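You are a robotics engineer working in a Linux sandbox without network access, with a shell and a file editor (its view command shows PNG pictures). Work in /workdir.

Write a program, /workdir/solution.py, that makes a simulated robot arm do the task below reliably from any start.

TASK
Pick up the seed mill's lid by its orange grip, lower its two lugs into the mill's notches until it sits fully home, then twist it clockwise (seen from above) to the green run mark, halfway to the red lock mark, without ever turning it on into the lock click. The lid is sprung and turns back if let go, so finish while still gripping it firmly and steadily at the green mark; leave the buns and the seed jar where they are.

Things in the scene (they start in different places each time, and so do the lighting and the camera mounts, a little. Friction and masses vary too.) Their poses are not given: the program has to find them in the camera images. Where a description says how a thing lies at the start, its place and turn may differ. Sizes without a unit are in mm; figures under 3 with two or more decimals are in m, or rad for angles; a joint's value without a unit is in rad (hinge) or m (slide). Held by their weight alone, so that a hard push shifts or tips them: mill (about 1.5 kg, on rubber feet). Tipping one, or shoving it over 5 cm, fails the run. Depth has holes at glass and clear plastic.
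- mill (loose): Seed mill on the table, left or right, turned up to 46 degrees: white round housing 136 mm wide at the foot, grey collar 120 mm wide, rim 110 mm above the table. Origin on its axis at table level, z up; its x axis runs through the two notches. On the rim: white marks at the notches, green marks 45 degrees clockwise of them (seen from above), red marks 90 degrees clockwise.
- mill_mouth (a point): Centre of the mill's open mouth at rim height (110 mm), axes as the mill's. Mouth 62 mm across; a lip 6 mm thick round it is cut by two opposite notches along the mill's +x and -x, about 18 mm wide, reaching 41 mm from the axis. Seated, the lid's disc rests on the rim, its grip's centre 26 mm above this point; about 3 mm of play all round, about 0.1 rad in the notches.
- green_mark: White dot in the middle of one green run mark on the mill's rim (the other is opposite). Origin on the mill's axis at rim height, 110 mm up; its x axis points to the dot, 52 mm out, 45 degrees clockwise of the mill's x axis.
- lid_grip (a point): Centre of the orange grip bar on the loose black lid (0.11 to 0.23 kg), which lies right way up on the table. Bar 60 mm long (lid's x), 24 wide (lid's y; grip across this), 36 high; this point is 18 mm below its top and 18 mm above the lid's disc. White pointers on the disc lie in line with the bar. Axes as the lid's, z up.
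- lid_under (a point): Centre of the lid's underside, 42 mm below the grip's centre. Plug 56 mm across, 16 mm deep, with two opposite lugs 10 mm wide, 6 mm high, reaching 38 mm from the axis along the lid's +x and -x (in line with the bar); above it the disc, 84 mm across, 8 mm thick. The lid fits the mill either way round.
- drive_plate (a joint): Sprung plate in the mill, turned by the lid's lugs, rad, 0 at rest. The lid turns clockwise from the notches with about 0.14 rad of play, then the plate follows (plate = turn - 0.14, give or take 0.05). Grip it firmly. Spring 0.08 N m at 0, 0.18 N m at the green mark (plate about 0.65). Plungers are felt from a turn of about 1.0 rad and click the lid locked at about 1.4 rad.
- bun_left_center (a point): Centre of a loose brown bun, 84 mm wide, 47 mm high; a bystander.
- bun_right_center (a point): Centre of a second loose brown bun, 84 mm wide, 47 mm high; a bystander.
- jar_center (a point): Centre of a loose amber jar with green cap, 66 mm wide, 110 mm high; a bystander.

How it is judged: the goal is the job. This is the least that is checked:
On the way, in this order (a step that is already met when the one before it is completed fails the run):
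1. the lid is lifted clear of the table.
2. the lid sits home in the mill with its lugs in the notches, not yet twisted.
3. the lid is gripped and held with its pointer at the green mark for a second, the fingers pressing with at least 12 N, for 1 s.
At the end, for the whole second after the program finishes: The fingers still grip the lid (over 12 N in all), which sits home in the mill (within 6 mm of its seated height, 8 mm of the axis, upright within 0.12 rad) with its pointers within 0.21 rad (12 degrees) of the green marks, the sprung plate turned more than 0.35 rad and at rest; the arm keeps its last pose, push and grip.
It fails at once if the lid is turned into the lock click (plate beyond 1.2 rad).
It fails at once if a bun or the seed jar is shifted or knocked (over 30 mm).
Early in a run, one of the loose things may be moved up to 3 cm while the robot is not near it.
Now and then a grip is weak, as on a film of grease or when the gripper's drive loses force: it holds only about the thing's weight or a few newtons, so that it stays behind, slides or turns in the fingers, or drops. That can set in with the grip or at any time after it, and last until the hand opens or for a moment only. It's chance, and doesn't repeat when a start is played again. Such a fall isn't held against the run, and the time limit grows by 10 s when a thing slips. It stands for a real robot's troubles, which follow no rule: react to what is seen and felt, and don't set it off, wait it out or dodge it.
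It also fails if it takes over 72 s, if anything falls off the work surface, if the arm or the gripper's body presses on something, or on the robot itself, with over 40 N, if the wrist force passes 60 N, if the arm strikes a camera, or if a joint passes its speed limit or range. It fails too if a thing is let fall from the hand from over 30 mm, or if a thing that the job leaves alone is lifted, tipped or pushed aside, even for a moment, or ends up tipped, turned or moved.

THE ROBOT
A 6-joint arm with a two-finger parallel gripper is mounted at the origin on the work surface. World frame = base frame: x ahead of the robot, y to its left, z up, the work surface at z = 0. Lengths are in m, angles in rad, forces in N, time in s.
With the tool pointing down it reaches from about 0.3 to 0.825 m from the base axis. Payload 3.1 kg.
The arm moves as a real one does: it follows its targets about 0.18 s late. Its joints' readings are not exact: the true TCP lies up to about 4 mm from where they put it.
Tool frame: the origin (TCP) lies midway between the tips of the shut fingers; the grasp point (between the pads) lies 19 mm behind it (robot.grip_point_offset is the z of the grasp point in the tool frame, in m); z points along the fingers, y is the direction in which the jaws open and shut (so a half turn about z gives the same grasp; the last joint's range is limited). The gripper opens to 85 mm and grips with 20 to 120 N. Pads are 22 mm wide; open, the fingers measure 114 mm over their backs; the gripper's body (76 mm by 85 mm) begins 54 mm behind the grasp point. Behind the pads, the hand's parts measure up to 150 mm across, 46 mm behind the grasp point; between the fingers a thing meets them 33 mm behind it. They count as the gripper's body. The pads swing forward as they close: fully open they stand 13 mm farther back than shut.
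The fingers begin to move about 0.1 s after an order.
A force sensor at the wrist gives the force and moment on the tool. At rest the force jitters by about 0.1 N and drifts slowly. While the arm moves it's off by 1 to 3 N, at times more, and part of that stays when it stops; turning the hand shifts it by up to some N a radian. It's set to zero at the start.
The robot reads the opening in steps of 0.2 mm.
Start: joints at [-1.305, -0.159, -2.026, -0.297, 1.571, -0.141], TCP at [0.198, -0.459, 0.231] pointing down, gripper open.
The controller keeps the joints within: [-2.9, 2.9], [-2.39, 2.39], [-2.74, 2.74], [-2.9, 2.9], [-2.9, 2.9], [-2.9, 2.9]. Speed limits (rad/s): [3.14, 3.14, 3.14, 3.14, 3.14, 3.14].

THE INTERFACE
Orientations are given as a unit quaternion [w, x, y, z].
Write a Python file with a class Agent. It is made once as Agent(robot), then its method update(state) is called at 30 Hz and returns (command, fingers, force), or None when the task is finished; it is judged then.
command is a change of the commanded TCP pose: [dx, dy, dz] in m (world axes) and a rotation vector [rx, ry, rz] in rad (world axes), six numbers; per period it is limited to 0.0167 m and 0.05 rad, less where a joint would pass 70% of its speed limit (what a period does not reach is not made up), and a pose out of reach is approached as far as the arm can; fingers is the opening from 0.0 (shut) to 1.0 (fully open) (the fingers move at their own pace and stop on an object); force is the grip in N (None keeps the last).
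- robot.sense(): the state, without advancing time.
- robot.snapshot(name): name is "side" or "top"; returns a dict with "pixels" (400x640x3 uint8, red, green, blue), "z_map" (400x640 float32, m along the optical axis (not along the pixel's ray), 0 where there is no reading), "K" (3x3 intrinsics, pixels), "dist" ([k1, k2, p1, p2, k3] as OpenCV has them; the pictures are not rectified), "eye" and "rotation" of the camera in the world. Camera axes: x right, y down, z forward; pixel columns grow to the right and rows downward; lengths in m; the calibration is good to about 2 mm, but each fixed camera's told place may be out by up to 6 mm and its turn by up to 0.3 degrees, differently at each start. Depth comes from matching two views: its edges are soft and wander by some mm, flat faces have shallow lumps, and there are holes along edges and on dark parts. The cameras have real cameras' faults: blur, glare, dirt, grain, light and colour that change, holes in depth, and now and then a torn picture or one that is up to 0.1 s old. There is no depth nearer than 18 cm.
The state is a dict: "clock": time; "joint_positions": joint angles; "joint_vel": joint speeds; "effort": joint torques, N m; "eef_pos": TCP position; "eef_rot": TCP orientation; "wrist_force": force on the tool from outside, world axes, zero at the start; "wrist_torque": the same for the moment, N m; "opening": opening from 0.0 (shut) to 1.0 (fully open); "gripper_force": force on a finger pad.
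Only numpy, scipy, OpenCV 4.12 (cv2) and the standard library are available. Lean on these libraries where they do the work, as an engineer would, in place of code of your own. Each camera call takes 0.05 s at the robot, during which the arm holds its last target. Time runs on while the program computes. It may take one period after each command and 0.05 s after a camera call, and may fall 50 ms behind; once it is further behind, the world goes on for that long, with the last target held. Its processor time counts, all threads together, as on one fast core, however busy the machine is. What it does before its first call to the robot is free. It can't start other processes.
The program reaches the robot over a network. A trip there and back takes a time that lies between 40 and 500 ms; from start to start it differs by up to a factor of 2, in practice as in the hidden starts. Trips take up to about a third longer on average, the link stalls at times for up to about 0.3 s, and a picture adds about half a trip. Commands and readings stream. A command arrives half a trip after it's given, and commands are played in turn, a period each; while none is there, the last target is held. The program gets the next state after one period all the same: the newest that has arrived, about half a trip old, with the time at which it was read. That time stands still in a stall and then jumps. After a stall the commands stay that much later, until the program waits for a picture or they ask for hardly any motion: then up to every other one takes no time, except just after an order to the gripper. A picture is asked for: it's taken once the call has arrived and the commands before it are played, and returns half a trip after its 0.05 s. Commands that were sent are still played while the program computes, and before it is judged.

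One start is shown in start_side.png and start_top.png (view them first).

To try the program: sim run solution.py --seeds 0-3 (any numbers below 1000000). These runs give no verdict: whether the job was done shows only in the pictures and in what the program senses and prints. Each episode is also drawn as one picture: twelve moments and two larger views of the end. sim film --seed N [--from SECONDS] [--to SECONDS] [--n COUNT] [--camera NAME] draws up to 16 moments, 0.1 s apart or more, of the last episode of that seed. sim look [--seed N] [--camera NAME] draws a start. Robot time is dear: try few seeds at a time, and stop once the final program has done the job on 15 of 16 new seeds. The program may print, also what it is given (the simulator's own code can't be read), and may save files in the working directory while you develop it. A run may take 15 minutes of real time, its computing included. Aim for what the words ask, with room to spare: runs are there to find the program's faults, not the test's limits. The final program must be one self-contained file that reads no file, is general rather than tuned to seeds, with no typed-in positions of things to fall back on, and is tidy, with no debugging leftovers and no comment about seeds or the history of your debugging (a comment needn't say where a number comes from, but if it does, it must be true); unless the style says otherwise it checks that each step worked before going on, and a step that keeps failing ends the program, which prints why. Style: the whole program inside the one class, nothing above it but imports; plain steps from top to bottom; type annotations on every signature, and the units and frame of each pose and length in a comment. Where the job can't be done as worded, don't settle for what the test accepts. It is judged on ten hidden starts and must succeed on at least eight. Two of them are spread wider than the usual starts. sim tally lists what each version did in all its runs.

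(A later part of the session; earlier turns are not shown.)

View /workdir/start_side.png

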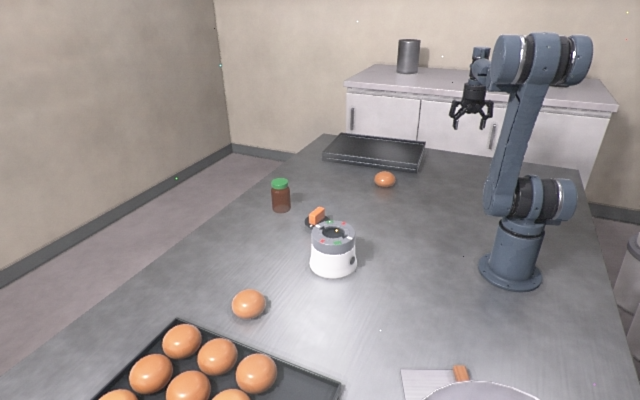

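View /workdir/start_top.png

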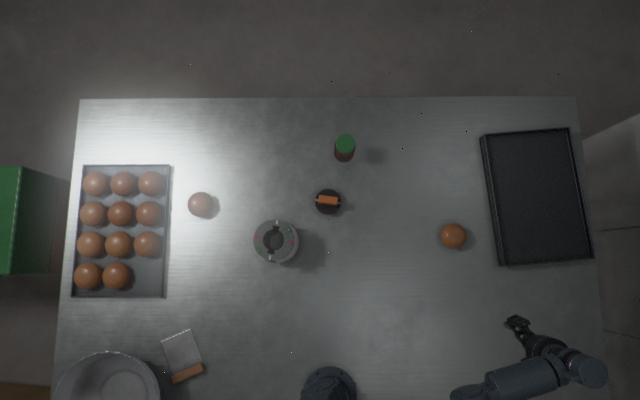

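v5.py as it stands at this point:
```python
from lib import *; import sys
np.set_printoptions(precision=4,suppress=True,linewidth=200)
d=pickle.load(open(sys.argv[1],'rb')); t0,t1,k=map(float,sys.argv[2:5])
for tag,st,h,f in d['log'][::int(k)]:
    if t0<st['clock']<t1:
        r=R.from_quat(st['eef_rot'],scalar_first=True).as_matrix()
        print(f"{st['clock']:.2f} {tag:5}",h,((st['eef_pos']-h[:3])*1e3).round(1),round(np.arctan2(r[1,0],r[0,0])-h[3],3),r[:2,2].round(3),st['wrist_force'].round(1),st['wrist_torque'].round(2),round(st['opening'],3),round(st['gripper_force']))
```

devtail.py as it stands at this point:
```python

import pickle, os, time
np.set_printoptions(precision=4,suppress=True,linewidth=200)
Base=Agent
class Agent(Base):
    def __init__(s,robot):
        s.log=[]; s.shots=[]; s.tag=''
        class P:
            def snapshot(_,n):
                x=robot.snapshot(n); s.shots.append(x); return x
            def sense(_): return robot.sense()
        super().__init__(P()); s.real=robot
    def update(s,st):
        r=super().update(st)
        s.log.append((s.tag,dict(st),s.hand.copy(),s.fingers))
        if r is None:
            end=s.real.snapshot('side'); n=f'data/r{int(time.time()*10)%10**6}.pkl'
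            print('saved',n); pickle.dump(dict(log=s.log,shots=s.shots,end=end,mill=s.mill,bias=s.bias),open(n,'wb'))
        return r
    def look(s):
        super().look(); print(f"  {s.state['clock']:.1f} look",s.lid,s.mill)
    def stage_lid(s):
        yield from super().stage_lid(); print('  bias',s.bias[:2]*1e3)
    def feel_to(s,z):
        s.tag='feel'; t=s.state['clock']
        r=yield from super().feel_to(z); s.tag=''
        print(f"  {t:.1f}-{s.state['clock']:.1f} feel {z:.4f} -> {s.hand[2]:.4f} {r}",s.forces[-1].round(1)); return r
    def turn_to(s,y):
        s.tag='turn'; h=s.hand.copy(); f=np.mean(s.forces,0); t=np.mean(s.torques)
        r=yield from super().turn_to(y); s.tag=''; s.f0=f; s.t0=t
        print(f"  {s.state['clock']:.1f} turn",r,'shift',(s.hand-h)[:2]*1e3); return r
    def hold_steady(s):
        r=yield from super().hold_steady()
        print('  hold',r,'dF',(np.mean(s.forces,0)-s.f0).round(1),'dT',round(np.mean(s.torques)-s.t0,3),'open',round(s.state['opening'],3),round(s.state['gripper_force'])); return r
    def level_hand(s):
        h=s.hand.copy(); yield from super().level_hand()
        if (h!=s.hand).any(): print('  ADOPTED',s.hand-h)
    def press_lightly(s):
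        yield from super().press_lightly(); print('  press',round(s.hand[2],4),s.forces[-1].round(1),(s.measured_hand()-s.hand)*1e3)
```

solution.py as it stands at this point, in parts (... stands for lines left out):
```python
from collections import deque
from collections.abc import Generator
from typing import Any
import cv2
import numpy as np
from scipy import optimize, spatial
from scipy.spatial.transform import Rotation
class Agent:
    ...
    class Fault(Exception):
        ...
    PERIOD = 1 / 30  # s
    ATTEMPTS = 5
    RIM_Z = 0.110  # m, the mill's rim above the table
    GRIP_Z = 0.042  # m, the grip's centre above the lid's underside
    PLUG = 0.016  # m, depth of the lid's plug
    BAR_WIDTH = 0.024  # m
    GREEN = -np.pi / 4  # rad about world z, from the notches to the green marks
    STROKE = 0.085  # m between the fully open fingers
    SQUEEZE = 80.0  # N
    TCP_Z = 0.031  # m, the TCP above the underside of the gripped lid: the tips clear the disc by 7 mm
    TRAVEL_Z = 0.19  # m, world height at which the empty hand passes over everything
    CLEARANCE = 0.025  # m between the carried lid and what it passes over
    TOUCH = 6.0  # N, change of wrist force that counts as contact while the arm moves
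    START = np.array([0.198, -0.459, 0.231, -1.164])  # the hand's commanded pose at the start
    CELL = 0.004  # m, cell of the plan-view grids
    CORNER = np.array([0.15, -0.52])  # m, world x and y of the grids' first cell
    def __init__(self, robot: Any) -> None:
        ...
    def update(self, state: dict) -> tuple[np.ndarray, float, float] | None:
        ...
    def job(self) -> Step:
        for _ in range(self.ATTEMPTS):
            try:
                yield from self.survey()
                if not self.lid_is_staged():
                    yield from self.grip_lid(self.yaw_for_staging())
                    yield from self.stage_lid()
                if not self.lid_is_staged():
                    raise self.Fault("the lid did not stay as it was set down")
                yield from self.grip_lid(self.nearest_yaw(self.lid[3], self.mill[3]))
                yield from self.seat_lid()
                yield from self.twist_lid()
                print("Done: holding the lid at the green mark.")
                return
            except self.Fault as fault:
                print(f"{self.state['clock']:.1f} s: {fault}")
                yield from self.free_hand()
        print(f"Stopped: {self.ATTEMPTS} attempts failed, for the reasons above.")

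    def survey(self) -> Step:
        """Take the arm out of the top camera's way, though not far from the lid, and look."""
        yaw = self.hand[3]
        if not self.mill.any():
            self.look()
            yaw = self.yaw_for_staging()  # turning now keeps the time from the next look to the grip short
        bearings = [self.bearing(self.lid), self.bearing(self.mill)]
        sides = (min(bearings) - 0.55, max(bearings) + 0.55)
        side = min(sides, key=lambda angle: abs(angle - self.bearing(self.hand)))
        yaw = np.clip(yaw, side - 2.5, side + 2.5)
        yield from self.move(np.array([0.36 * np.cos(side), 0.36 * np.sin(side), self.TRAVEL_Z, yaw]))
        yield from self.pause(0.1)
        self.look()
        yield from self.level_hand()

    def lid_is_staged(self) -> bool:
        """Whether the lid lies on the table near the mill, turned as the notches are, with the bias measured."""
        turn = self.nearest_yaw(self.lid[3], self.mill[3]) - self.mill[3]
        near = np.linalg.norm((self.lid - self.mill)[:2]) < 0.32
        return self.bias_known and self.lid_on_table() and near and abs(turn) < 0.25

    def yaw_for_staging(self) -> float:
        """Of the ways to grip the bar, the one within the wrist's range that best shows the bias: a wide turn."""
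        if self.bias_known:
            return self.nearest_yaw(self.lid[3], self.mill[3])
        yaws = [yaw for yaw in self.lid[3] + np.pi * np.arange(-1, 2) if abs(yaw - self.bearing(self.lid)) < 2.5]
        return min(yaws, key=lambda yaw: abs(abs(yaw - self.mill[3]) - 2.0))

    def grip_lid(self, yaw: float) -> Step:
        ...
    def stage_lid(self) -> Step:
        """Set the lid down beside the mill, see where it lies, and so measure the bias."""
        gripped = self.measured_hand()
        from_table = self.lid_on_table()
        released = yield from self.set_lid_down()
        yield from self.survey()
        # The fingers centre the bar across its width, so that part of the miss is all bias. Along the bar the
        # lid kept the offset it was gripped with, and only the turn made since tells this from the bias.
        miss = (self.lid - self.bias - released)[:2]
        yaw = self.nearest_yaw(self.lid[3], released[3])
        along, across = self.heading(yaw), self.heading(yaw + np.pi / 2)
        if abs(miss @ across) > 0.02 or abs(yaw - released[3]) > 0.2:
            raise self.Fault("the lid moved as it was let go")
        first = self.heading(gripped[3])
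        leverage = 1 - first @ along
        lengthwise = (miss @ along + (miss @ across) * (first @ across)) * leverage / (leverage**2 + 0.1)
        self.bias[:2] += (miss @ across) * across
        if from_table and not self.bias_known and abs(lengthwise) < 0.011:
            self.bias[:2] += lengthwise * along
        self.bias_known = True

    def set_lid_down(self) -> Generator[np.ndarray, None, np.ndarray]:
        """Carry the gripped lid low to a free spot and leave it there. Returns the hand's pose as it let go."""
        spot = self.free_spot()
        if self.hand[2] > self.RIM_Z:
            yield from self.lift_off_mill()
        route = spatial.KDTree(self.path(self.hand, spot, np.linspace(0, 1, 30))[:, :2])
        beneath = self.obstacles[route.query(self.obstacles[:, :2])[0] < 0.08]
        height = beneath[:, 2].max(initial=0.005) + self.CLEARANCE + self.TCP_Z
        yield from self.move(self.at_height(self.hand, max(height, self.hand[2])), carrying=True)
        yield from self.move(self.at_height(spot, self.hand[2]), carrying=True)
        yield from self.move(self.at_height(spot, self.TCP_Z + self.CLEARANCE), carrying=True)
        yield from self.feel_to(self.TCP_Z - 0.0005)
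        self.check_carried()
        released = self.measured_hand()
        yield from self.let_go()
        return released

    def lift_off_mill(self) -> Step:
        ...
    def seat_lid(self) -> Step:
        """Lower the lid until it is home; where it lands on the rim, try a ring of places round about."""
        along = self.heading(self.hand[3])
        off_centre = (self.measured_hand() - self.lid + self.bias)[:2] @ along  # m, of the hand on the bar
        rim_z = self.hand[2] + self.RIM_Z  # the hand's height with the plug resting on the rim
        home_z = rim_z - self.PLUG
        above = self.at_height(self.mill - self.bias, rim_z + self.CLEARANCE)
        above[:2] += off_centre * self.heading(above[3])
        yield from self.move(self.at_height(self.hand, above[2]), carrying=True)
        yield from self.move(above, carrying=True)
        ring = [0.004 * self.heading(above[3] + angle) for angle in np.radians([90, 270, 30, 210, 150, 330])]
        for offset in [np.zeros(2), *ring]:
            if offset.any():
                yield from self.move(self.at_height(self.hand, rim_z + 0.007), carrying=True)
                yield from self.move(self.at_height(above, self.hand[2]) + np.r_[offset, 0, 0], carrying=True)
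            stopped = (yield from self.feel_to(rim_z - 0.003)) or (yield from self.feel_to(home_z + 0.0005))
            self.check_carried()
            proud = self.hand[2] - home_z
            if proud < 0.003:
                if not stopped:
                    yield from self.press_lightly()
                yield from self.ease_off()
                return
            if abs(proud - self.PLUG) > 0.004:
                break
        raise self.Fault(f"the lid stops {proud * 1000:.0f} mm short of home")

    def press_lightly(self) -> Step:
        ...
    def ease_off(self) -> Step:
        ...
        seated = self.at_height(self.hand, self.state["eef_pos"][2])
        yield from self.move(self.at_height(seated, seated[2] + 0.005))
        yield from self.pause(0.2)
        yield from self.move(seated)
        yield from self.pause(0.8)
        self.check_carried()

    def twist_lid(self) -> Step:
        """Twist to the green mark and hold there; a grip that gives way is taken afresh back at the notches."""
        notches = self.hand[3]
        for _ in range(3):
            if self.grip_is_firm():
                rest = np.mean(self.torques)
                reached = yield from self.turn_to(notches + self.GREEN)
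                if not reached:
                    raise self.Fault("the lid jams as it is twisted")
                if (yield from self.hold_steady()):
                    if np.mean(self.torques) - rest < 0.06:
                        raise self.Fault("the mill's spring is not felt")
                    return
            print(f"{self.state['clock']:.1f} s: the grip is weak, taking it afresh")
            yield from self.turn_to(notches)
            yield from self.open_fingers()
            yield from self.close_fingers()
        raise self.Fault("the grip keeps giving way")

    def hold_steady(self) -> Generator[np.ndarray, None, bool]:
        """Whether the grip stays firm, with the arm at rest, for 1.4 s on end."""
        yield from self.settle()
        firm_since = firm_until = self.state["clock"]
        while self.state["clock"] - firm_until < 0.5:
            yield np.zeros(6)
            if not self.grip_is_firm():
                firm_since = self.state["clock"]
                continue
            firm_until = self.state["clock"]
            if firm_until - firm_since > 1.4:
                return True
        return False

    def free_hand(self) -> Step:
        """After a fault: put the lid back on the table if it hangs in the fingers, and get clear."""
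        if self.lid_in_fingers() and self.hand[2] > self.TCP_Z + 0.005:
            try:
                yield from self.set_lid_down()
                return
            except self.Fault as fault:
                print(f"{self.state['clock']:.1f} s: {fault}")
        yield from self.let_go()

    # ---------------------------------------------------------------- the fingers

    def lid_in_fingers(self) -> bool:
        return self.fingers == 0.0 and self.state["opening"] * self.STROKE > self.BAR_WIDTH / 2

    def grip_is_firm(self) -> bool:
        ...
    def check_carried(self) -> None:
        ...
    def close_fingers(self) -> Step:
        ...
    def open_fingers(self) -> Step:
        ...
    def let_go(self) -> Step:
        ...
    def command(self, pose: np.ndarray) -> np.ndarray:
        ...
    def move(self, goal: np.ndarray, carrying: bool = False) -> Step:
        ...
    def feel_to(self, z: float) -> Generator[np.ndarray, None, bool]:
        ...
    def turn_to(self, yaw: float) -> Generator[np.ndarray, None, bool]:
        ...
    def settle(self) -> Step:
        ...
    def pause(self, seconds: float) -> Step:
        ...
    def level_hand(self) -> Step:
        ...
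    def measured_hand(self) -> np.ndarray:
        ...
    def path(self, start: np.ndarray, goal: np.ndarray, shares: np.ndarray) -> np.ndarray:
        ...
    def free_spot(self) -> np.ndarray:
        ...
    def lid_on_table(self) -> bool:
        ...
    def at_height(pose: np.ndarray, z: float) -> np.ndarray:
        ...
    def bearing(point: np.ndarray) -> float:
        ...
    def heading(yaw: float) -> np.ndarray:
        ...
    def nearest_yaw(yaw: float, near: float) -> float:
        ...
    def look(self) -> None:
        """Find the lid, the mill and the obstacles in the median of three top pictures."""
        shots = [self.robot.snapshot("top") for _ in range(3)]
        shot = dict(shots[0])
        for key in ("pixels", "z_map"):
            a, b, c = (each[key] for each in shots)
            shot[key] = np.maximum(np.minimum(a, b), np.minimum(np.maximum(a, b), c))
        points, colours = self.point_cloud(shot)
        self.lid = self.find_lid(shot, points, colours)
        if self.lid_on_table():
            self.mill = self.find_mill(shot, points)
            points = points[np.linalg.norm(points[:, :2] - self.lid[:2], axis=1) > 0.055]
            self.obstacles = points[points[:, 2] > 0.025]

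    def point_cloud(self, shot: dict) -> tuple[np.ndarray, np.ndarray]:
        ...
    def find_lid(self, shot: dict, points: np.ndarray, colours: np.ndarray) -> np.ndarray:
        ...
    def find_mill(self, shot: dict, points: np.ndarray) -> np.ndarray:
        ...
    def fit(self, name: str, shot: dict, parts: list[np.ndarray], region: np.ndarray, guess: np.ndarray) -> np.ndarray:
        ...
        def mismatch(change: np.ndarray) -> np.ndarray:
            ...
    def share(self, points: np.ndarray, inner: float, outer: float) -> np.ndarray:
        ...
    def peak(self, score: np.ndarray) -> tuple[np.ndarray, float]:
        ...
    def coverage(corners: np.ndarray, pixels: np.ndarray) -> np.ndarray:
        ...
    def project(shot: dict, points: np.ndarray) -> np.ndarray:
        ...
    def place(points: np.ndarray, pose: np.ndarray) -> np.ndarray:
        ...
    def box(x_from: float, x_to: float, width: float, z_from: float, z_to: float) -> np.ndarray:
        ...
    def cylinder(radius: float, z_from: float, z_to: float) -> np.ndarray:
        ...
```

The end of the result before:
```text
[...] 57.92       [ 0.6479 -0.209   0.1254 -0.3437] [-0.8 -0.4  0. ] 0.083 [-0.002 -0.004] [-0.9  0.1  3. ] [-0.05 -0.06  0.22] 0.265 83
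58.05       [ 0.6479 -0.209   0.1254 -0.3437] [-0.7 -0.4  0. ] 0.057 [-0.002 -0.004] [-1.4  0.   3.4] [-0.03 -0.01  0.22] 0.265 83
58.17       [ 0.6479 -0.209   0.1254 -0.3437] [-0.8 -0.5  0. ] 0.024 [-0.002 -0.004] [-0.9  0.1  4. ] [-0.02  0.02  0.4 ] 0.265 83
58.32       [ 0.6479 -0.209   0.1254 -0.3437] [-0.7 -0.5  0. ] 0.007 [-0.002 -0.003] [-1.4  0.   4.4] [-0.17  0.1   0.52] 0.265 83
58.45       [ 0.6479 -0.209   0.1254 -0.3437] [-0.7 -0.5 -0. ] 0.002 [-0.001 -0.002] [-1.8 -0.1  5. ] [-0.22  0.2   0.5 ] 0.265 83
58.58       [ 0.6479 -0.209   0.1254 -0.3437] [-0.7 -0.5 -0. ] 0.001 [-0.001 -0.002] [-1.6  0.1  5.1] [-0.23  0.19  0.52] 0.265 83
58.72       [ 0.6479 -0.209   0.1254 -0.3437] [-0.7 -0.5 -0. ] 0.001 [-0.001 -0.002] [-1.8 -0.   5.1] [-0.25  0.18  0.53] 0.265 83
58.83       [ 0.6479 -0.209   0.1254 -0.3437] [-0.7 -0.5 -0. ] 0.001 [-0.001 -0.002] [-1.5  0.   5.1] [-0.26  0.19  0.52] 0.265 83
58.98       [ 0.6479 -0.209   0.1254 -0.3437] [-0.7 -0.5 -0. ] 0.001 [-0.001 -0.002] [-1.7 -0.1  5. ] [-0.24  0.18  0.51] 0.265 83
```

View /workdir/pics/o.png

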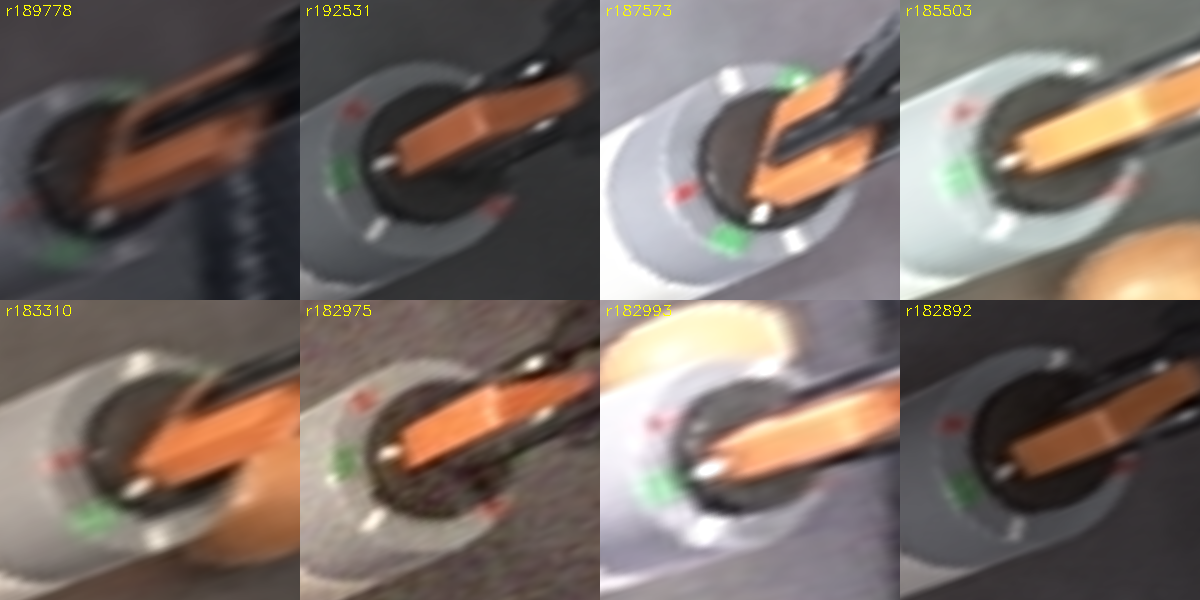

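```bash
cd /workdir; cat > e3.py <<'E'
exec(open('ed.py').read())
rep('''                if not self.lid_is_staged():
                    yield from self.grip_lid(self.yaw_for_staging())
                    yield from self.stage_lid()
                if not self.lid_is_staged():
                    raise self.Fault("the lid did not stay as it was set down")
                yield from self.grip_lid(self.nearest_yaw(self.lid[3], self.mill[3]))
                yield from self.seat_lid()
''','''                if not (self.lid_is_staged() or self.lid_is_home()):
                    yield from self.grip_lid(self.yaw_for_staging())
                    yield from self.stage_lid()
                yield from self.grip_lid(self.nearest_yaw(self.lid[3], self.mill[3]))
                if not self.lid_is_home():
                    yield from self.seat_lid()
''')
meth('survey','''
    def survey(self) -> Step:
        """Take the arm out of the top camera's way and look; if that fails, try from the other side."""
        yaw = self.hand[3]
        if not self.mill.any():
            self.look()
            yaw = self.yaw_for_staging()  # turning now keeps the time from the next look to the grip short
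        bearings = [self.bearing(self.lid), self.bearing(self.mill)]
        sides = [min(bearings) - 0.55, max(bearings) + 0.55]
        near, far = sorted(sides, key=lambda side: abs(side - self.bearing(self.hand)))
        try:
            yield from self.look_from(near, yaw)
        except self.Fault:
            yield from self.look_from(far, yaw)

    def look_from(self, bearing: float, yaw: float) -> Step:
        """Look with the hand drawn in towards the base, at a bearing (rad about world z)."""
        yaw = np.clip(yaw, bearing - self.WRIST, bearing + self.WRIST)
        yield from self.move(np.r_[0.36 * self.heading(bearing), self.TRAVEL_Z, yaw])
        yield from self.pause(0.1)
        self.look()
        yield from self.level_hand()
''')
rep('''        yaws = [yaw for yaw in self.lid[3] + np.pi * np.arange(-1, 2) if abs(yaw - self.bearing(self.lid)) < 2.5]
''','''        yaws = self.lid[3] + np.pi * np.arange(-1, 2)
        yaws = yaws[abs(yaws - self.bearing(self.lid)) < self.WRIST]
''')
rep('''    START =''','''    WRIST = 2.5  # rad that the hand's yaw may differ from its bearing from the base
    START =''')
rep('''    def yaw_for_staging(''','''    def lid_is_home(self) -> bool:
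        """Whether the lid sits in the mill with its lugs at the notches, as it may after being let go there."""
        turn = self.nearest_yaw(self.lid[3], self.mill[3]) - self.mill[3]
        centred = np.linalg.norm((self.lid - self.mill)[:2]) < 0.005
        low = abs(self.lid[2] - (self.RIM_Z - self.PLUG + self.GRIP_Z)) < 0.005
        return self.bias_known and centred and low and abs(turn) < 0.25

    def yaw_for_staging(''')
rep('''        self.bias_known = True
''','''        self.bias_known = True
        if not self.lid_is_staged():
            raise self.Fault("the lid does not lie as it was set down")
''')
rep("[0] < 0.08]","[0] < 0.10]")
rep('''                yield from self.ease_off()
''','''                yield from self.move(self.at_height(self.hand, self.state["eef_pos"][2]))  # take the load off
                yield from self.pause(0.5)
''')
m=re.search(r'\n    def ease_off.*?(?=\n    def )',s,re.S); s=s[:m.start()]+s[m.end():]
meth('twist_lid','''
    def twist_lid(self) -> Step:
        """Twist to the green mark and hold there; a grip that gives way is taken afresh back at the notches."""
        self.check_carried()
        notches = self.nearest_yaw(self.mill[3], self.hand[3])
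        for _ in range(3):
            if self.grip_is_firm():
                rest = np.mean(self.torques)
                turned = yield from self.turn_to(notches + self.GREEN)
                steady = turned and (yield from self.hold_steady())
                if steady and np.mean(self.torques) - rest > 0.06:
                    return
                yield from self.turn_to(notches)
                if not turned:
                    raise self.Fault("the lid jams as it is twisted")
                if steady:
                    raise self.Fault("the mill's spring is not felt")
            print(f"{self.state['clock']:.1f} s: the grip is weak, taking it afresh")
            yield from self.open_fingers()
            yield from self.close_fingers()
        raise self.Fault("the grip keeps giving way")
''')
meth('free_hand','''
    def free_hand(self) -> Step:
        """After a fault, get clear. A lid that is held above the mouth goes back to the table first."""
        if self.lid_in_fingers() and self.hand[2] > self.RIM_Z + self.TCP_Z - 0.004:
            try:
                yield from self.set_lid_down()
                return
            except self.Fault as fault:
                print(f"{self.state['clock']:.1f} s: {fault}")
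        yield from self.let_go()
''')
rep('''        """Set the lid down beside the mill, see where it lies, and so measure the bias."""
''','''        """Set the lid down beside the mill, see where it lies, and so measure the bias."""
''')
open('solution.py','w').write(s)
E
python3 e3.py
cat > off2.py <<'E'
import pickle,glob,numpy as np,cv2
from solution import Agent
np.set_printoptions(precision=2,suppress=True,linewidth=200)
class A(Agent):
    def peak(s,sc):
        c,v=super().peak(sc); i,j=np.unravel_index(sc.argmax(),sc.shape); t=sc.copy(); t[max(i-15,0):i+15,max(j-15,0):j+15]=0; s.o+=[v,t.max()]; return c,v
import scipy.optimize as so
for f in sorted(glob.glob('data/r*.pkl')):
    d=pickle.load(open(f,'rb'))
    for i in (3,6):
        line=f'{f} {i}'; ref=None
        for g in(0,.5,.7):
            sh=[dict(x,pixels=(x['pixels']*(1-g)+g*150).astype(np.uint8)) for x in d['shots'][i:i+3]]; it=iter(sh)
            class R: snapshot=staticmethod(lambda n:next(it))
            a=A(R); a.o=[]
            try:
                a.look(); p=np.r_[a.lid,a.mill]; ref=p if ref is None else ref; e=f'{abs(p-ref)[[0,1,4,5]].max()*1e3:.1f}'
            except a.Fault as x: e='FAIL'
            line+=f' | {np.array(a.o)} {e}'
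        print(line)
E
OMP_NUM_THREADS=1 python3 off2.py
```

```text
data/r180047.pkl 3 | [1.14 0.61 0.99 0.22] 0.0 | [1.14 0.97 0.99 0.22] 1.1 | [0.5  0.49] FAIL
data/r180047.pkl 6 | [1.15 0.65 0.99 0.22] 0.0 | [1.01 0.66 0.99 0.22] 382.2 | [0.5  0.49] FAIL
data/r180049.pkl 3 | [1.05 0.6  0.95 0.21] 0.0 | [1.19 0.73 0.95 0.21] 0.1 | [1.02 0.5  0.95 0.21] 0.2
data/r180049.pkl 6 | [0.95 0.59 0.96 0.21] 0.0 | [1.12 0.72 0.96 0.21] 0.1 | [1.12 0.5  0.96 0.21] 0.0
data/r180061.pkl 3 | [1.07 0.66 0.99 0.22] 0.0 | [1.2  0.61 0.99 0.22] 0.1 | [1.12 0.5  0.99 0.22] 0.1
data/r180061.pkl 6 | [1.12 0.62 0.99 0.22] 0.0 | [1.18 0.61 0.99 0.22] 0.0 | [1.14 0.5  0.99 0.22] 0.1
data/r182892.pkl 3 | [1.03 0.59 1.   0.22] 0.0 | [1.2  0.66 1.   0.22] 0.1 | [1.08 0.5  1.   0.22] 0.2
data/r182892.pkl 6 | [1.09 0.59 0.99 0.22] 0.0 | [1.22 0.67 0.99 0.22] 0.1 | [1.2  0.5  0.99 0.22] 0.1
data/r182975.pkl 3 | [0.99 0.64 0.96 0.22] 0.0 | [1.12 0.86 0.96 0.22] 0.3 | [0.5  0.46] FAIL
data/r182975.pkl 6 | [1.   0.63 0.98 0.21] 0.0 | [1.13 0.84 0.98 0.21] 0.2 | [0.77 0.5 ] FAIL
data/r182993.pkl 3 | [1.12 0.62 0.98 0.23] 0.0 | [1.19 0.79 0.98 0.23] 0.1 | [1.11 0.5  0.98 0.23] 0.1
data/r182993.pkl 6 | [1.13 0.65 0.98 0.23] 0.0 | [1.24 0.85 0.98 0.23] 0.0 | [1.22 0.5  0.98 0.23] 0.1
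data/r183310.pkl 3 | [1.06 0.61 0.99 0.23] 0.0 | [1.15 0.82 0.99 0.23] 0.1 | [1.13 0.5  0.99 0.23] 0.1
data/r183310.pkl 6 | [1.04 0.6  0.99 0.23] 0.0 | [1.14 0.79 0.99 0.23] 0.0 | [1.02 0.5  0.99 0.23] 0.1
data/r185503.pkl 3 | [0.98 0.62 0.98 0.22] 0.0 | [1.13 0.7  0.98 0.22] 0.2 | [1.12 0.49 0.98 0.22] 0.3
data/r185503.pkl 6 | [1.01 0.62 0.97 0.23] 0.0 | [1.18 0.71 0.97 0.23] 0.1 | [1.08 0.5  0.97 0.23] 0.1
data/r187573.pkl 3 | [0.98 0.71 0.97 0.21] 0.0 | [1.12 0.69 0.97 0.21] 0.3 | [1.07 0.5  0.97 0.21] 0.2
data/r187573.pkl 6 | [0.96 0.74 0.97 0.21] 0.0 | [1.15 0.68 0.97 0.21] 0.2 | [1.02 0.5  0.97 0.21] 0.2
data/r189778.pkl 3 | [1.04 0.66 0.96 0.23] 0.0 | [1.15 0.71 0.96 0.23] 0.1 | [1.14 0.67 0.96 0.23] 0.1
data/r189778.pkl 6 | [1.02 0.65 0.94 0.22] 0.0 | [1.14 0.74 0.94 0.22] 0.1 | [1.14 0.64 0.94 0.22] 0.1
data/r192531.pkl 3 | [1.06 0.6  0.95 0.2 ] 0.0 | [1.1  0.65 0.95 0.2 ] 0.1 | [1.05 0.5  0.95 0.2 ] 0.2
data/r192531.pkl 6 | [1.05 0.64 0.97 0.22] 0.0 | [1.18 0.7  0.97 0.22] 0.0 | [1.15 0.5  0.97 0.22] 0.1
```

```bash
cd /workdir; cat > e4.py <<'E'
exec(open('ed.py').read())
m=re.search(r'    def find_lid.*?        axis = ',s,re.S)
s=s[:m.start()]+'''    def find_bar(self, points: np.ndarray, colours: np.ndarray) -> np.ndarray:
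        """World points (m) of the grip: narrow, orange, and well above a disc that is not, unlike a bun's top."""
        red, green, blue = colours.T
        for tint in (0.15, 0.08, 0.04):  # glare washes the orange out
            orange = (red - blue > tint * (red + 30)) & (red > (1 + 0.8 * tint) * green) & (points[:, 2] > 0.02)
            raised = ~orange & (points[:, 2] > 0.012)
            score = self.share(points[orange], 0.0, 0.016) - self.share(points[orange], 0.02, 0.042)
            centre, strength = self.peak(score + 0.5 * self.share(points[raised], 0.02, 0.04))
            near = np.linalg.norm(points[:, :2] - centre, axis=1) < 0.038
            bar, disc = points[near & orange], points[near & raised]
            if strength > 0.7 and min(len(bar), len(disc)) > 60 and np.median(bar[:, 2]) - np.median(disc[:, 2]) > 0.017:
                return bar
        raise self.Fault("the lid's grip is not to be seen")

    def find_lid(self, shot: dict, bar: np.ndarray) -> np.ndarray:
        """The lid's pose, from the world points (m) of its grip."""
        axis = '''+s[m.end():]
rep("self.find_lid(shot, points, colours)","self.find_lid(shot, self.find_bar(points, colours))")
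open('solution.py','w').write(s)
E
python3 e4.py
sed 's/^            if strength > 0.7 and min/            self.o+=[(tint,round(strength,2),len(bar),len(disc),round(float(np.median(bar[:,2])-np.median(disc[:,2]))*1e3) if len(bar) and len(disc) else 0)]\n&/' solution.py > soldbg.py
cat > off2.py <<'E'
import pickle,glob,numpy as np,cv2
from soldbg import Agent as A
for f in sorted(glob.glob('data/r*.pkl')):
    d=pickle.load(open(f,'rb'))
    for i in range(3,min(len(d['shots']),12),3):
        line=f'{f[6:12]} {i}'; ref=None
        for g in(0,.5,.75):
            sh=[dict(x,pixels=(x['pixels']*(1-g)+g*150).astype(np.uint8)) for x in d['shots'][i:i+3]]; it=iter(sh)
            class R: snapshot=staticmethod(lambda n:next(it))
            a=A(R); a.o=[]
            try:
                a.look(); p=np.r_[a.lid,a.mill]; ref=p if ref is None else ref; e=f'{abs(p-ref)[[0,1,4,5]].max()*1e3:.1f}'
            except a.Fault as x: e='FAIL'
            line+=f' | {a.o} {e}'.replace(', ',' ')
        print(line)
E
OMP_NUM_THREADS=1 python3 off2.py
```

```text
180047 3 | [(0.15 1.14 190 286 31)] 0.0 | [(0.15 1.16 62 309 29)] 1.0 | [(0.15 0.5 0 563 0) (0.08 1.11 107 224 2) (0.04 1.17 164 312 32)] 0.2
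180047 6 | [(0.15 1.14 171 277 30)] 0.0 | [(0.15 0.96 199 163 8) (0.08 1.15 158 304 30)] 0.1 | [(0.15 0.5 0 570 0) (0.08 1.14 101 229 3) (0.04 1.17 142 320 31)] 0.1
180049 3 | [(0.15 1.04 236 199 28)] 0.0 | [(0.15 1.21 167 252 30)] 0.1 | [(0.15 0.5 0 546 0) (0.08 1.17 147 272 30)] 0.2
180049 6 | [(0.15 0.95 214 164 27)] 0.0 | [(0.15 1.11 168 252 29)] 0.1 | [(0.15 0.5 0 563 0) (0.08 1.15 152 255 31)] 0.1
180061 3 | [(0.15 1.06 193 215 30)] 0.0 | [(0.15 1.2 163 279 30)] 0.1 | [(0.15 0.96 55 387 32) (0.08 1.21 159 283 30)] 0.1
180061 6 | [(0.15 1.11 191 231 27)] 0.0 | [(0.15 1.18 152 270 31)] 0.0 | [(0.15 1.02 49 384 32) (0.08 1.2 152 285 30)] 0.1
182892 3 | [(0.15 1.03 239 214 29)] 0.0 | [(0.15 1.2 186 251 30)] 0.1 | [(0.15 0.5 0 559 0) (0.08 1.17 170 255 31)] 0.2
182892 6 | [(0.15 1.07 194 209 29)] 0.0 | [(0.15 1.22 170 282 31)] 0.2 | [(0.15 0.57 4 429 29) (0.08 1.26 156 296 31)] 0.1
182975 3 | [(0.15 0.99 189 180 30)] 0.0 | [(0.15 1.12 145 259 33)] 0.4 | [(0.15 0.5 0 515 0) (0.08 1.14 146 281 32)] 0.3
182975 6 | [(0.15 0.99 196 150 22)] 0.0 | [(0.15 1.12 168 237 26)] 0.2 | [(0.15 0.5 0 536 0) (0.08 1.15 148 257 27)] 0.2
182993 3 | [(0.15 1.11 208 245 30)] 0.0 | [(0.15 1.18 172 288 31)] 0.1 | [(0.15 0.64 12 431 33) (0.08 1.2 166 294 32)] 0.1
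182993 6 | [(0.15 1.11 193 214 27)] 0.0 | [(0.15 1.24 177 281 28)] 0.1 | [(0.15 1.13 77 381 30)] 0.1
183310 3 | [(0.15 1.05 192 190 28)] 0.0 | [(0.15 1.14 158 274 30)] 0.1 | [(0.15 0.5 0 522 0) (0.08 1.15 148 278 30)] 0.1
183310 6 | [(0.15 1.04 218 217 29)] 0.0 | [(0.15 1.14 155 295 31)] 0.1 | [(0.15 0.5 0 458 0) (0.08 1.16 149 301 31)] 0.1
183310 9 | [(0.15 1.02 201 187 30)] 0.0 | [(0.15 1.15 152 297 30)] 0.2 | [(0.15 0.5 0 518 0) (0.08 1.17 147 302 31)] 0.1
185503 3 | [(0.15 0.98 212 174 29)] 0.0 | [(0.15 1.12 179 261 30)] 0.3 | [(0.15 0.49 0 521 0) (0.08 1.13 162 278 30)] 0.2
185503 6 | [(0.15 1.01 211 187 30)] 0.0 | [(0.15 1.17 176 266 32)] 0.0 | [(0.15 0.5 0 512 0) (0.08 1.18 162 263 33)] 0.1
187573 3 | [(0.15 0.98 195 153 28)] 0.0 | [(0.15 1.12 192 254 30)] 0.3 | [(0.15 0.5 0 574 0) (0.08 1.17 175 259 30)] 0.3
187573 6 | [(0.15 0.95 216 137 24)] 0.0 | [(0.15 1.15 193 238 28)] 0.2 | [(0.15 0.5 0 554 0) (0.08 1.2 176 255 29)] 0.2
187573 9 | [(0.15 1.04 229 209 23)] 0.0 | [(0.15 1.14 165 247 28)] 0.1 | [(0.15 0.5 0 509 0) (0.08 1.15 147 265 29)] 0.1
189778 3 | [(0.15 1.04 206 159 25)] 0.0 | [(0.15 1.15 162 203 28)] 0.1 | [(0.15 0.58 15 396 26) (0.08 1.16 156 209 28)] 0.2
189778 6 | [(0.15 1.02 190 160 28)] 0.0 | [(0.15 1.14 180 255 29)] 0.1 | [(0.15 1.13 97 325 31)] 0.1
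189778 9 | [(0.15 1.05 250 258 30)] 0.0 | [(0.15 1.16 208 300 32)] 0.5 | [(0.15 1.22 139 345 30)] 0.9
192531 3 | [(0.15 1.06 201 183 30)] 0.0 | [(0.15 1.12 155 229 31)] 0.1 | [(0.15 0.5 0 543 0) (0.08 1.12 163 271 31)] 0.2
192531 6 | [(0.15 1.05 220 199 28)] 0.0 | [(0.15 1.18 176 250 29)] 0.0 | [(0.15 1.0 58 368 29) (0.08 1.21 157 269 30)] 0.0
192531 9 | [(0.15 1.11 207 275 28)] 0.0 | [(0.15 1.2 187 314 31)] 1.0 | [(0.15 1.12 93 423 32)] 1.6
```

```bash
cd /workdir; cat > e5.py <<'E'
exec(open('ed.py').read())
rep('''            if strength > 0.7 and min(len(bar), len(disc)) > 60 and np.median(bar[:, 2]) - np.median(disc[:, 2]) > 0.017:
                return bar
''','''            if strength < 0.7 or min(len(bar), len(disc)) < 60:
                continue
            if np.median(bar[:, 2]) - np.median(disc[:, 2]) > 0.015:
                return bar
''')
meth('grip_is_firm','''
    def grip_is_firm(self, slack: float = 0.0008) -> bool:
        """Whether the pads press hard and stand within slack (m) of flat on the bar; a skewed bar spreads them."""
        flat = abs(self.state["opening"] * self.STROKE - self.SQUEEZED) < slack
        return flat and self.state["gripper_force"] > self.SQUEEZE / 2
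''')
rep('''                if self.grip_is_firm():
                    yield from self.pause(0.2)''','''                if self.grip_is_firm(slack=0.004):
                    yield from self.pause(0.2)''')
rep('''    TCP_Z =''','''    SQUEEZED = 0.0225  # m, the opening that is read with the pads pressed flat on the bar
    TCP_Z =''')
open('solution.py','w').write(s)
E
python3 e5.py
python3 - <<'E'
import pickle,glob,numpy as np
for f in sorted(glob.glob('/workdir/data/r*.pkl')):
    L=pickle.load(open(f,'rb'))['log']; o=[l[1]['opening']*85 for l in L[-40:]]; print(f[-10:],round(min(o),2),round(max(o),2))
E
python3 v5.py data/r187573.pkl 10 12 3
cat >> inj.py <<'E'
    def feel_to(s,z):
        if MODE=='slide' and s.n==1 and s.k==0 and abs(z-.138)<.002 and not hasattr(s,'done'):
            s.done=1; s.fingers=0.
        r=yield from Base.feel_to(s,z); print(f"  {s.state['clock']:.1f} feel {z:.4f} -> {s.hand[2]:.4f} {r}"); return r
    def close_fingers(s):
        if MODE=='slide' and s.bias_known and s.n==0:
            h=s.hand.copy(); yield from s.move(h+[0,0,.009,0]); yield from s.pause(.8); yield from super().close_fingers(); s.hand_off=1
            yield from s.move(h+[0,0,.012,0]); s.lift=1
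        else: yield from super().close_fingers()
E
sed -i 's/^        if s.n==1 and MODE==.rim.*/&\n        if s.n==1 and MODE=="slide":\n            g=super().seat_lid(); z=s.hand[2]; s.hand[2]=.031; mv=s.move\n            def once(goal,carrying=False):\n                s.hand[2]=z; s.move=mv; return mv(goal,carrying)\n            s.move=once; yield from g; return/' inj.py
i=11; for m in slide dropmill; do (cat solution.py devtail.py inj.py; echo "MODE='$m'") > dev_$m.py; sim run dev_$m.py --seeds $i ; i=$((i+1)); done
```

```text
180047.pkl 22.57 22.57
180049.pkl 22.57 22.57
180061.pkl 22.57 22.57
182892.pkl 22.57 22.57
182975.pkl 22.57 22.57
182993.pkl 22.57 22.57
183310.pkl 22.57 22.57
185503.pkl 22.57 22.57
187573.pkl 22.57 22.57
189778.pkl 22.57 22.57
192531.pkl 22.57 22.57
10.02       [ 0.5553 -0.1962  0.031   0.297 ] [-0.1  0.1  0.8] 0.0 [-0.     0.001] [2.3 0.5 0.2] [ 0.01  0.01 -0.02] 1.001 0
10.10       [ 0.5553 -0.1962  0.031   0.297 ] [-0.1  0.   0.5] 0.0 [0. 0.] [2.2 0.5 0.2] [ 0.01  0.03 -0.01] 1.001 0
10.22       [ 0.5553 -0.1962  0.031   0.297 ] [-0.   0.   0.4] 0.0 [0. 0.] [2.3 0.3 0.2] [ 0.    0.01 -0.04] 1.001 0
10.32       [ 0.5553 -0.1962  0.031   0.297 ] [-0.   0.   0.4] 0.0 [0. 0.] [2.3 0.4 0.1] [ 0.01  0.   -0.02] 0.923 0
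10.42       [ 0.5553 -0.1962  0.031   0.297 ] [-0.   0.   0.4] 0.0 [0. 0.] [2.2 0.5 0.1] [-0.    0.02 -0.01] 0.762 0
10.52       [ 0.5553 -0.1962  0.031   0.297 ] [-0.   0.   0.3] 0.0 [0. 0.] [2.3 0.4 0.3] [ 0.    0.   -0.03] 0.589 0
10.61       [ 0.5553 -0.1962  0.031   0.297 ] [-0.   0.   0.3] 0.0 [0. 0.] [2.2 0.4 0.2] [ 0.01  0.01 -0.01] 0.424 0
10.72       [ 0.5553 -0.1962  0.031   0.297 ] [0.6 0.3 1. ] 0.001 [0.003 0.001] [ 3.5 -0.2  1.7] [-0.06 -0.13 -0.02] 0.265 82
10.82       [ 0.5553 -0.1962  0.031   0.297 ] [0.4 0.3 0.6] 0.001 [0.002 0.002] [2.3 0.3 1.5] [-0.05  0.02 -0.02] 0.265 83
10.92       [ 0.5553 -0.1962  0.032   0.297 ] [ 0.4  0.3 -0.4] 0.001 [0.002 0.002] [2.6 0.6 0.9] [ 0.02 -0.08 -0.01] 0.265 83
11.02       [ 0.5553 -0.1962  0.0435  0.297 ] [  0.2   0.2 -12. ] 0.001 [0.001 0.001] [ 2.4  0.8 -0.5] [ 0.01  0.01 -0.02] 0.28 6
11.02       [ 0.5553 -0.1962  0.0572  0.297 ] [  0.2   0.2 -25.7] 0.001 [0.001 0.001] [ 2.4  0.8 -0.5] [ 0.01  0.01 -0.02] 0.28 6
11.02       [ 0.5554 -0.1954  0.061   0.2975] [  0.1  -0.6 -29.5] 0.001 [0.001 0.001] [ 2.4  0.8 -0.5] [ 0.01  0.01 -0.02] 0.28 6
11.32       [ 0.5573 -0.1838  0.061   0.3044] [ -2.6 -12.3 -30. ] -0.006 [-0.002  0.001] [2.6 0.2 0.3] [-0.06 -0.04 -0.01] 0.28 3
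11.40       [ 0.5604 -0.1611  0.061   0.318 ] [ -6.6 -34.9 -29.5] -0.02 [-0.005  0.001] [ 2.7  0.1 -0.9] [-0.06 -0.05 -0.01] 0.28 2
11.52       [ 0.5632 -0.13    0.061   0.3366] [-10.7 -66.  -21.7] -0.039 [-0.008 -0.   ] [ 3.6 -0.1 -0.7] [-0.05 -0.02 -0.03] 0.28 2
11.60       [ 0.5642 -0.0938  0.061   0.3584] [ -11.9 -101.9  -13.1] -0.06 [-0.007 -0.   ] [2.5 1.3 0.6] [ 0.06  0.03 -0.01] 0.28 1
11.71       [ 0.5628 -0.0556  0.061   0.3817] [  -9.3 -140.6   -4.4] -0.083 [-0.003 -0.003] [ 1.9 -1.   0.2] [-0.12 -0.   -0.01] 0.278 2
11.82       [ 0.5604 -0.0305  0.061   0.3972] [  -3.4 -155.9   -0.3] -0.095 [ 0.001 -0.003] [ 1.9 -1.4  0.4] [-0.02  0.03 -0.01] 0.139 0
11.91       [ 0.5604 -0.0305  0.061   0.3972] [   1.1 -138.8    2.6] -0.084 [ 0.004 -0.004] [ 2.7 -1.7  0.5] [-0.05 -0.02 -0.02] 0.002 0
seed 11: ran (41.23 s, 0.38 s of it while the program computed)
  peaks (forces smoothed over 0.04 s; joint_speed as a share of its limit): {'wrist_N': 16.41, 'joint_speed': 0.49}
  printed:
      0.0 look [ 0.4933 -0.1718  0.042   0.6847] [ 0.5771  0.0713  0.11   -0.7524]
      2.4 look [ 0.4989 -0.1925  0.042   0.6797] [ 0.5772  0.0713  0.11   -0.753 ]
      7.5 feel 0.0310 -> 0.0310 False
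      14.1 feel 0.0305 -> 0.0309 True
      16.6 look [ 0.5096 -0.095   0.042  -0.7506] [ 0.5773  0.0713  0.11   -0.7525]
      bias [-4.4111  1.0079]
      26.7 feel 0.1380 -> 0.1380 False
      28.0 feel 0.1255 -> 0.1338 True
    28.0 s: the lid stops 9 mm short of home
      30.2 look [ 0.5782  0.0701  0.1392 -0.7438] [ 0.5773  0.0713  0.11   -0.7525]
      34.9 feel 0.1352 -> 0.1352 False
      37.6 turn True shift [0. 0.]
      hold True dF [-2.4 -0.5  4. ] dT 0.381
    Done: holding the lid at the green mark.
    saved data/r196378.pkl
seed 11 drawn, picture: /workdir/pics/film_21_11.png
1 run
seed 12: ran (64.93 s, 0.58 s of it while the program computed)
  peaks (forces smoothed over 0.04 s; joint_speed as a share of its limit): {'wrist_N': 27.03, 'joint_speed': 0.39}
  printed:
      0.0 look [0.5474 0.3048 0.042  1.5229] [ 0.4351 -0.1175  0.11   -0.5159]
      3.9 look [0.5675 0.3131 0.042  1.5198] [ 0.4351 -0.1175  0.11   -0.5156]
      10.3 feel 0.0310 -> 0.0310 False
      17.6 feel 0.0305 -> 0.0311 True
      20.4 look [ 0.4973  0.0578  0.042  -0.5125] [ 0.4351 -0.1175  0.11   -0.516 ]
      bias [3.4734 4.1819]
      INJECTED drop
      30.3 feel 0.1380 -> 0.1513 True
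    30.3 s: the lid slipped out of the fingers
      32.2 look [ 0.4308 -0.1256  0.1362 -0.4708] [ 0.4351 -0.1175  0.11   -0.516 ]
      36.8 feel 0.1322 -> 0.1322 False
      37.9 turn True shift [0. 0.]
      40.1 feel 0.1482 -> 0.1482 False
      44.6 feel 0.0305 -> 0.0375 True
      47.0 look [ 0.5747 -0.2343  0.042  -0.5076] [ 0.4306 -0.1253  0.11   -0.517 ]
      bias [3.5155 4.2576]
      56.0 feel 0.1380 -> 0.1380 False
      57.3 feel 0.1255 -> 0.1255 False
      press 0.1249 [-1.4  0.8  3.3] [ 0.2669 -0.3494  1.0284  0.0696]
      61.4 turn True shift [ 2.4704 -0.4186]
      hold True dF [1.6 0.2 3.1] dT 0.601
    Done: holding the lid at the green mark.
    saved data/r198261.pkl
seed 12 drawn, picture: /workdir/pics/film_22_12.png
1 run
```

```bash
cd /workdir; python3 v5.py data/r198261.pkl 25.5 32.3 4 | cut -c1-170; sim film --seed 12 --from 26 --to 32 --n 12
```

```text
25.62       [ 0.4938  0.0536  0.1097 -0.5125] [  0.2  -0.1 -78.1] 0.0 [0.001 0.   ] [-0.4  0.3  1.5] [ 0.09  0.08 -0.01] 0.265 82
25.76       [ 0.4938  0.0536  0.149  -0.5125] [  -4.2   -1.1 -109.8] -0.002 [-0.012  0.001] [ 0.1 -0.9 -3.4] [ 0.03 -0.04  0.  ] 0.265 82
25.88       [ 0.4938  0.0536  0.166  -0.5125] [  -4.8   -2.  -100.3] -0.004 [-0.016  0.001] [-0.9  0.1 -3.1] [ 0.   -0.02 -0.01] 0.265 82
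26.02       [ 0.4912  0.0368  0.166  -0.5128] [  0.2  14.8 -57.7] -0.004 [-0.012  0.001] [-0.6 -0.2 -2.1] [ 0.02 -0.02 -0.02] 0.265 82
26.16       [ 0.4823 -0.0034  0.166  -0.5135] [ 10.1  54.9 -24.4] -0.003 [-0.007  0.   ] [ 1.5 -0.3  0.2] [ 0.04 -0.02 -0.01] 0.265 82
26.29       [ 0.4666 -0.0513  0.166  -0.5144] [ 23.7 101.8 -11. ] 0.001 [-0.009  0.001] [ 0.1  5.5 -1.1] [0.53 0.02 0.  ] 0.265 82
26.43       [ 0.4479 -0.0931  0.166  -0.5153] [ 41.9 121.2  -2.5] 0.002 [-0.001  0.   ] [ 1.2  2.4 -2.5] [ 0.13 -0.12  0.  ] 0.265 82
26.56       [ 0.434  -0.1182  0.166  -0.5159] [ 47.4 107.4  -0. ] 0.0 [0.001 0.   ] [ 1.6 -0.3 -3.2] [ 0.05 -0.03 -0.  ] 0.265 82
26.69       [ 0.4318 -0.1218  0.166  -0.516 ] [34.6 66.5  0.5] -0.002 [ 0.001 -0.   ] [ 0.3  0.7 -1. ] [ 0.01 -0.01 -0.  ] 0.265 82
26.82       [ 0.4318 -0.1218  0.166  -0.516 ] [17.9 27.3  0.7] -0.011 [ 0.002 -0.001] [ 1.  -1.5 -1. ] [-0.01  0.   -0.01] 0.265 82
26.95       [ 0.4318 -0.1218  0.166  -0.516 ] [4.8 2.5 0.7] -0.014 [-0.002 -0.009] [-0.1 -1.6 -1.1] [-0.05 -0.   -0.01] 0.265 82
27.08       [ 0.4318 -0.1218  0.166  -0.516 ] [ 0.6 -2.3  0.4] -0.009 [-0.002 -0.006] [-0.2 -0.1 -1.9] [0.01 0.02 0.  ] 0.265 82
27.23       [ 0.4318 -0.1218  0.166  -0.516 ] [-0.1 -1.7  0.4] -0.004 [-0.001 -0.003] [-0.2  0.2 -2. ] [ 0.03 -0.01 -0.02] 0.265 82
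27.35       [ 0.4318 -0.1218  0.166  -0.516 ] [-0.2 -1.4  0.5] -0.002 [-0.    -0.002] [ 0.1  0.2 -0.3] [0.02 0.   0.  ] 0.321 0
27.49       [ 0.4318 -0.1218  0.166  -0.516 ] [ 0.  -1.2  1. ] -0.002 [ 0.001 -0.002] [-0.1 -0.1  0.3] [ 0.03 -0.02  0.  ] 0.451 0
27.62       [ 0.4318 -0.1218  0.166  -0.516 ] [ 0.1 -1.2  1. ] -0.002 [ 0.001 -0.001] [ 0.1 -0.1  0.2] [0.   0.01 0.  ] 0.451 0
27.74       [ 0.4318 -0.1218  0.166  -0.516 ] [ 0.1 -1.1  1. ] -0.002 [ 0.001 -0.001] [-0.3 -0.2  0.1] [0.02 0.01 0.  ] 0.451 0
27.89       [ 0.4318 -0.1218  0.166  -0.516 ] [-0.5 -0.8  0.2] -0.002 [-0. -0.] [-0.3 -0.1  0.1] [ 0.01  0.   -0.  ] 0.324 0
28.02       [ 0.4318 -0.1218  0.166  -0.516 ] [-0.5 -0.8  0.2] -0.002 [-0. -0.] [-0.  -0.2  0.3] [0.01 0.   0.  ] 0.105 0
28.16       [ 0.4318 -0.1218  0.166  -0.516 ] [-0.4 -0.5  0.2] -0.001 [-0. -0.] [-0.1 -0.2  0.3] [ 0.   -0.   -0.01] 0.0 0
28.29       [ 0.4318 -0.1218  0.166  -0.516 ] [-0.3 -0.1  0.2] -0.0 [-0.  0.] [-0.  -0.2  0.4] [ 0.03 -0.01  0.02] 0.0 0
28.42       [ 0.4318 -0.1218  0.163  -0.516 ] [-0.3 -0.   3.2] 0.0 [-0.  0.] [-0.2 -0.2  0.3] [ 0.02 -0.01 -0.01] 0.0 0
28.56       [ 0.4318 -0.1218  0.1602 -0.516 ] [-0.2 -0.   6. ] 0.0 [-0.  0.] [-0.1 -0.2  0.3] [ 0.03 -0.01 -0.01] 0.0 0
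28.66       [ 0.4318 -0.1218  0.1599 -0.516 ] [-0.5  0.1  6. ] 0.0 [-0.001  0.001] [-0.2 -0.1  0.7] [ 0. -0.  0.] 0.0 0
28.82       [ 0.4318 -0.1218  0.1574 -0.516 ] [-0.7  0.2  6. ] 0.0 [-0.  0.] [-0.1 -0.2  0.2] [ 0.01 -0.01 -0.  ] 0.0 0
28.95       [ 0.4318 -0.1218  0.1556 -0.516 ] [-0.5  0.1  6. ] 0.0 [0. 0.] [-0.3 -0.2  0.2] [ 0.02  0.   -0.  ] 0.0 0
29.09       [ 0.4318 -0.1218  0.1537 -0.516 ] [-0.3  0.   6. ] 0.0 [0. 0.] [-0.   0.   0.2] [ 0.03 -0.    0.  ] 0.0 0
29.22       [ 0.4318 -0.1218  0.1515 -0.516 ] [-0.2 -0.   6. ] 0.0 [-0.  0.] [-0.5 -0.5  0.4] [ 0.03 -0.   -0.  ] 0.0 0
29.35       [ 0.4318 -0.1218  0.1498 -0.516 ] [-0.1 -0.   6. ] 0.0 [0. 0.] [ 0.1 -0.1  0.5] [0.02 0.   0.01] 0.0 0
29.48       [ 0.4318 -0.1218  0.1478 -0.516 ] [-0.1 -0.1  6. ] 0.0 [0. 0.] [-0.5 -0.3  0.4] [ 0.03 -0.01 -0.  ] 0.0 0
29.62       [ 0.4318 -0.1218  0.1463 -0.516 ] [ 0.2 -0.2  6. ] 0.0 [ 0.001 -0.   ] [-2.2  0.5  5.4] [ 0.18  0.41 -0.01] 0.0 3
29.75       [ 0.4318 -0.1218  0.1513 -0.516 ] [ 1.3 -0.7  1. ] 0.0 [ 0.005 -0.002] [-3.4  1.1 11. ] [0.33 0.69 0.  ] 0.0 5
29.89       [ 0.4318 -0.1218  0.1513 -0.516 ] [ 2.3 -1.   1. ] 0.001 [ 0.01  -0.005] [-12.4   3.5  23.3] [0.76 2.38 0.02] 0.0 11
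30.02       [ 0.4318 -0.1218  0.1513 -0.516 ] [ 2.5 -1.1  1. ] 0.001 [ 0.01  -0.005] [-12.5   3.9  23.9] [ 0.82  2.45 -0.  ] 0.0 12
30.12       [ 0.4318 -0.1218  0.1513 -0.516 ] [ 1.9 -0.9  0.9] 0.001 [ 0.008 -0.004] [-8.4  2.  21.2] [ 0.43  1.57 -0.02] 0.0 11
30.28       [ 0.4318 -0.1218  0.1513 -0.516 ] [ 1.6 -0.8  0.9] 0.0 [ 0.008 -0.003] [-0.9 -0.7 17.1] [-0.05  0.18 -0.  ] 0.0 9
30.43       [ 0.4318 -0.1218  0.1513 -0.516 ] [ 1.6 -0.8  0.9] 0.0 [ 0.008 -0.003] [ 0.2 -1.  16.8] [-0.13 -0.06 -0.01] 0.0 8
30.56       [ 0.4318 -0.1218  0.1513 -0.516 ] [ 1.7 -0.5  0.9] 0.0 [ 0.008 -0.002] [-0.4 -1.4 18. ] [ 0.05 -0.14  0.  ] 0.015 10
30.69       [ 0.4318 -0.1218  0.1513 -0.516 ] [4.1 6.2 1.1] 0.011 [0.013 0.007] [ 2.5  8.9 17.7] [ 1.55 -0.52 -0.01] 0.244 9
30.82       [ 0.4318 -0.1218  0.1513 -0.516 ] [4.9 7.4 1.8] 0.013 [0.015 0.009] [ 4.5 11.1 17.3] [ 1.77 -0.72  0.02] 0.477 8
30.96       [ 0.4318 -0.1218  0.1649 -0.516 ] [  1.3   3.4 -14.3] 0.005 [0.004 0.006] [-0.5 -1.4  1.2] [-0.02 -0.02  0.02] 0.694 0
31.07       [ 0.4318 -0.1218  0.186  -0.516 ] [ -0.4   1.1 -36.2] 0.003 [-0.002  0.   ] [-0.7 -0.1  0.8] [ 0.08  0.01 -0.01] 0.699 0
31.23       [ 0.4296 -0.1248  0.19   -0.516 ] [ -0.4   4.8 -40. ] 0.002 [-0.01   0.004] [ 0.5  0.6 -1. ] [ 0.02  0.   -0.02] 0.699 0
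31.36       [ 0.4133 -0.1455  0.19   -0.516 ] [ 17.   24.6 -24.2] 0.001 [-0.006  0.002] [-0.3 -0.6  1.5] [ 0.02 -0.02 -0.01] 0.699 0
31.42       [ 0.384 -0.177  0.19  -0.516] [ 46.8  55.9 -16.3] 0.001 [-0.004  0.002] [-0.2 -0.6  1.8] [ 0.   -0.01  0.  ] 0.699 0
31.61       [ 0.3459 -0.2094  0.19   -0.516 ] [82.  86.6 -3.7] 0.011 [-0.001  0.006] [-0.9  0.7  0.5] [0.08 0.03 0.01] 0.699 0
31.74       [ 0.3056 -0.2355  0.19   -0.516 ] [114.9  96.7   2.1] 0.004 [ 0.004 -0.003] [ 1.8 -0.4  0.9] [-0.   -0.05 -0.  ] 0.699 0
31.89       [ 0.2711 -0.2525  0.19   -0.516 ] [127.8  88.8   3.5] 0.006 [0.007 0.   ] [-0.4  0.7  0.5] [ 0.05 -0.04 -0.  ] 0.699 0
31.99       [ 0.2502 -0.2606  0.19   -0.516 ] [125.3  74.    3.9] 0.005 [0.008 0.001] [-0.2 -1.6 -0.1] [ 0.03 -0.05 -0.01] 0.699 0
32.16       [ 0.2473 -0.2617  0.19   -0.516 ] [81.4 38.6  4.4] 0.004 [ 0.009 -0.001] [ 1.  -0.7  0.3] [-0.02  0.01 -0.02] 0.699 0
picture: /workdir/pics/part_1_12.png
```

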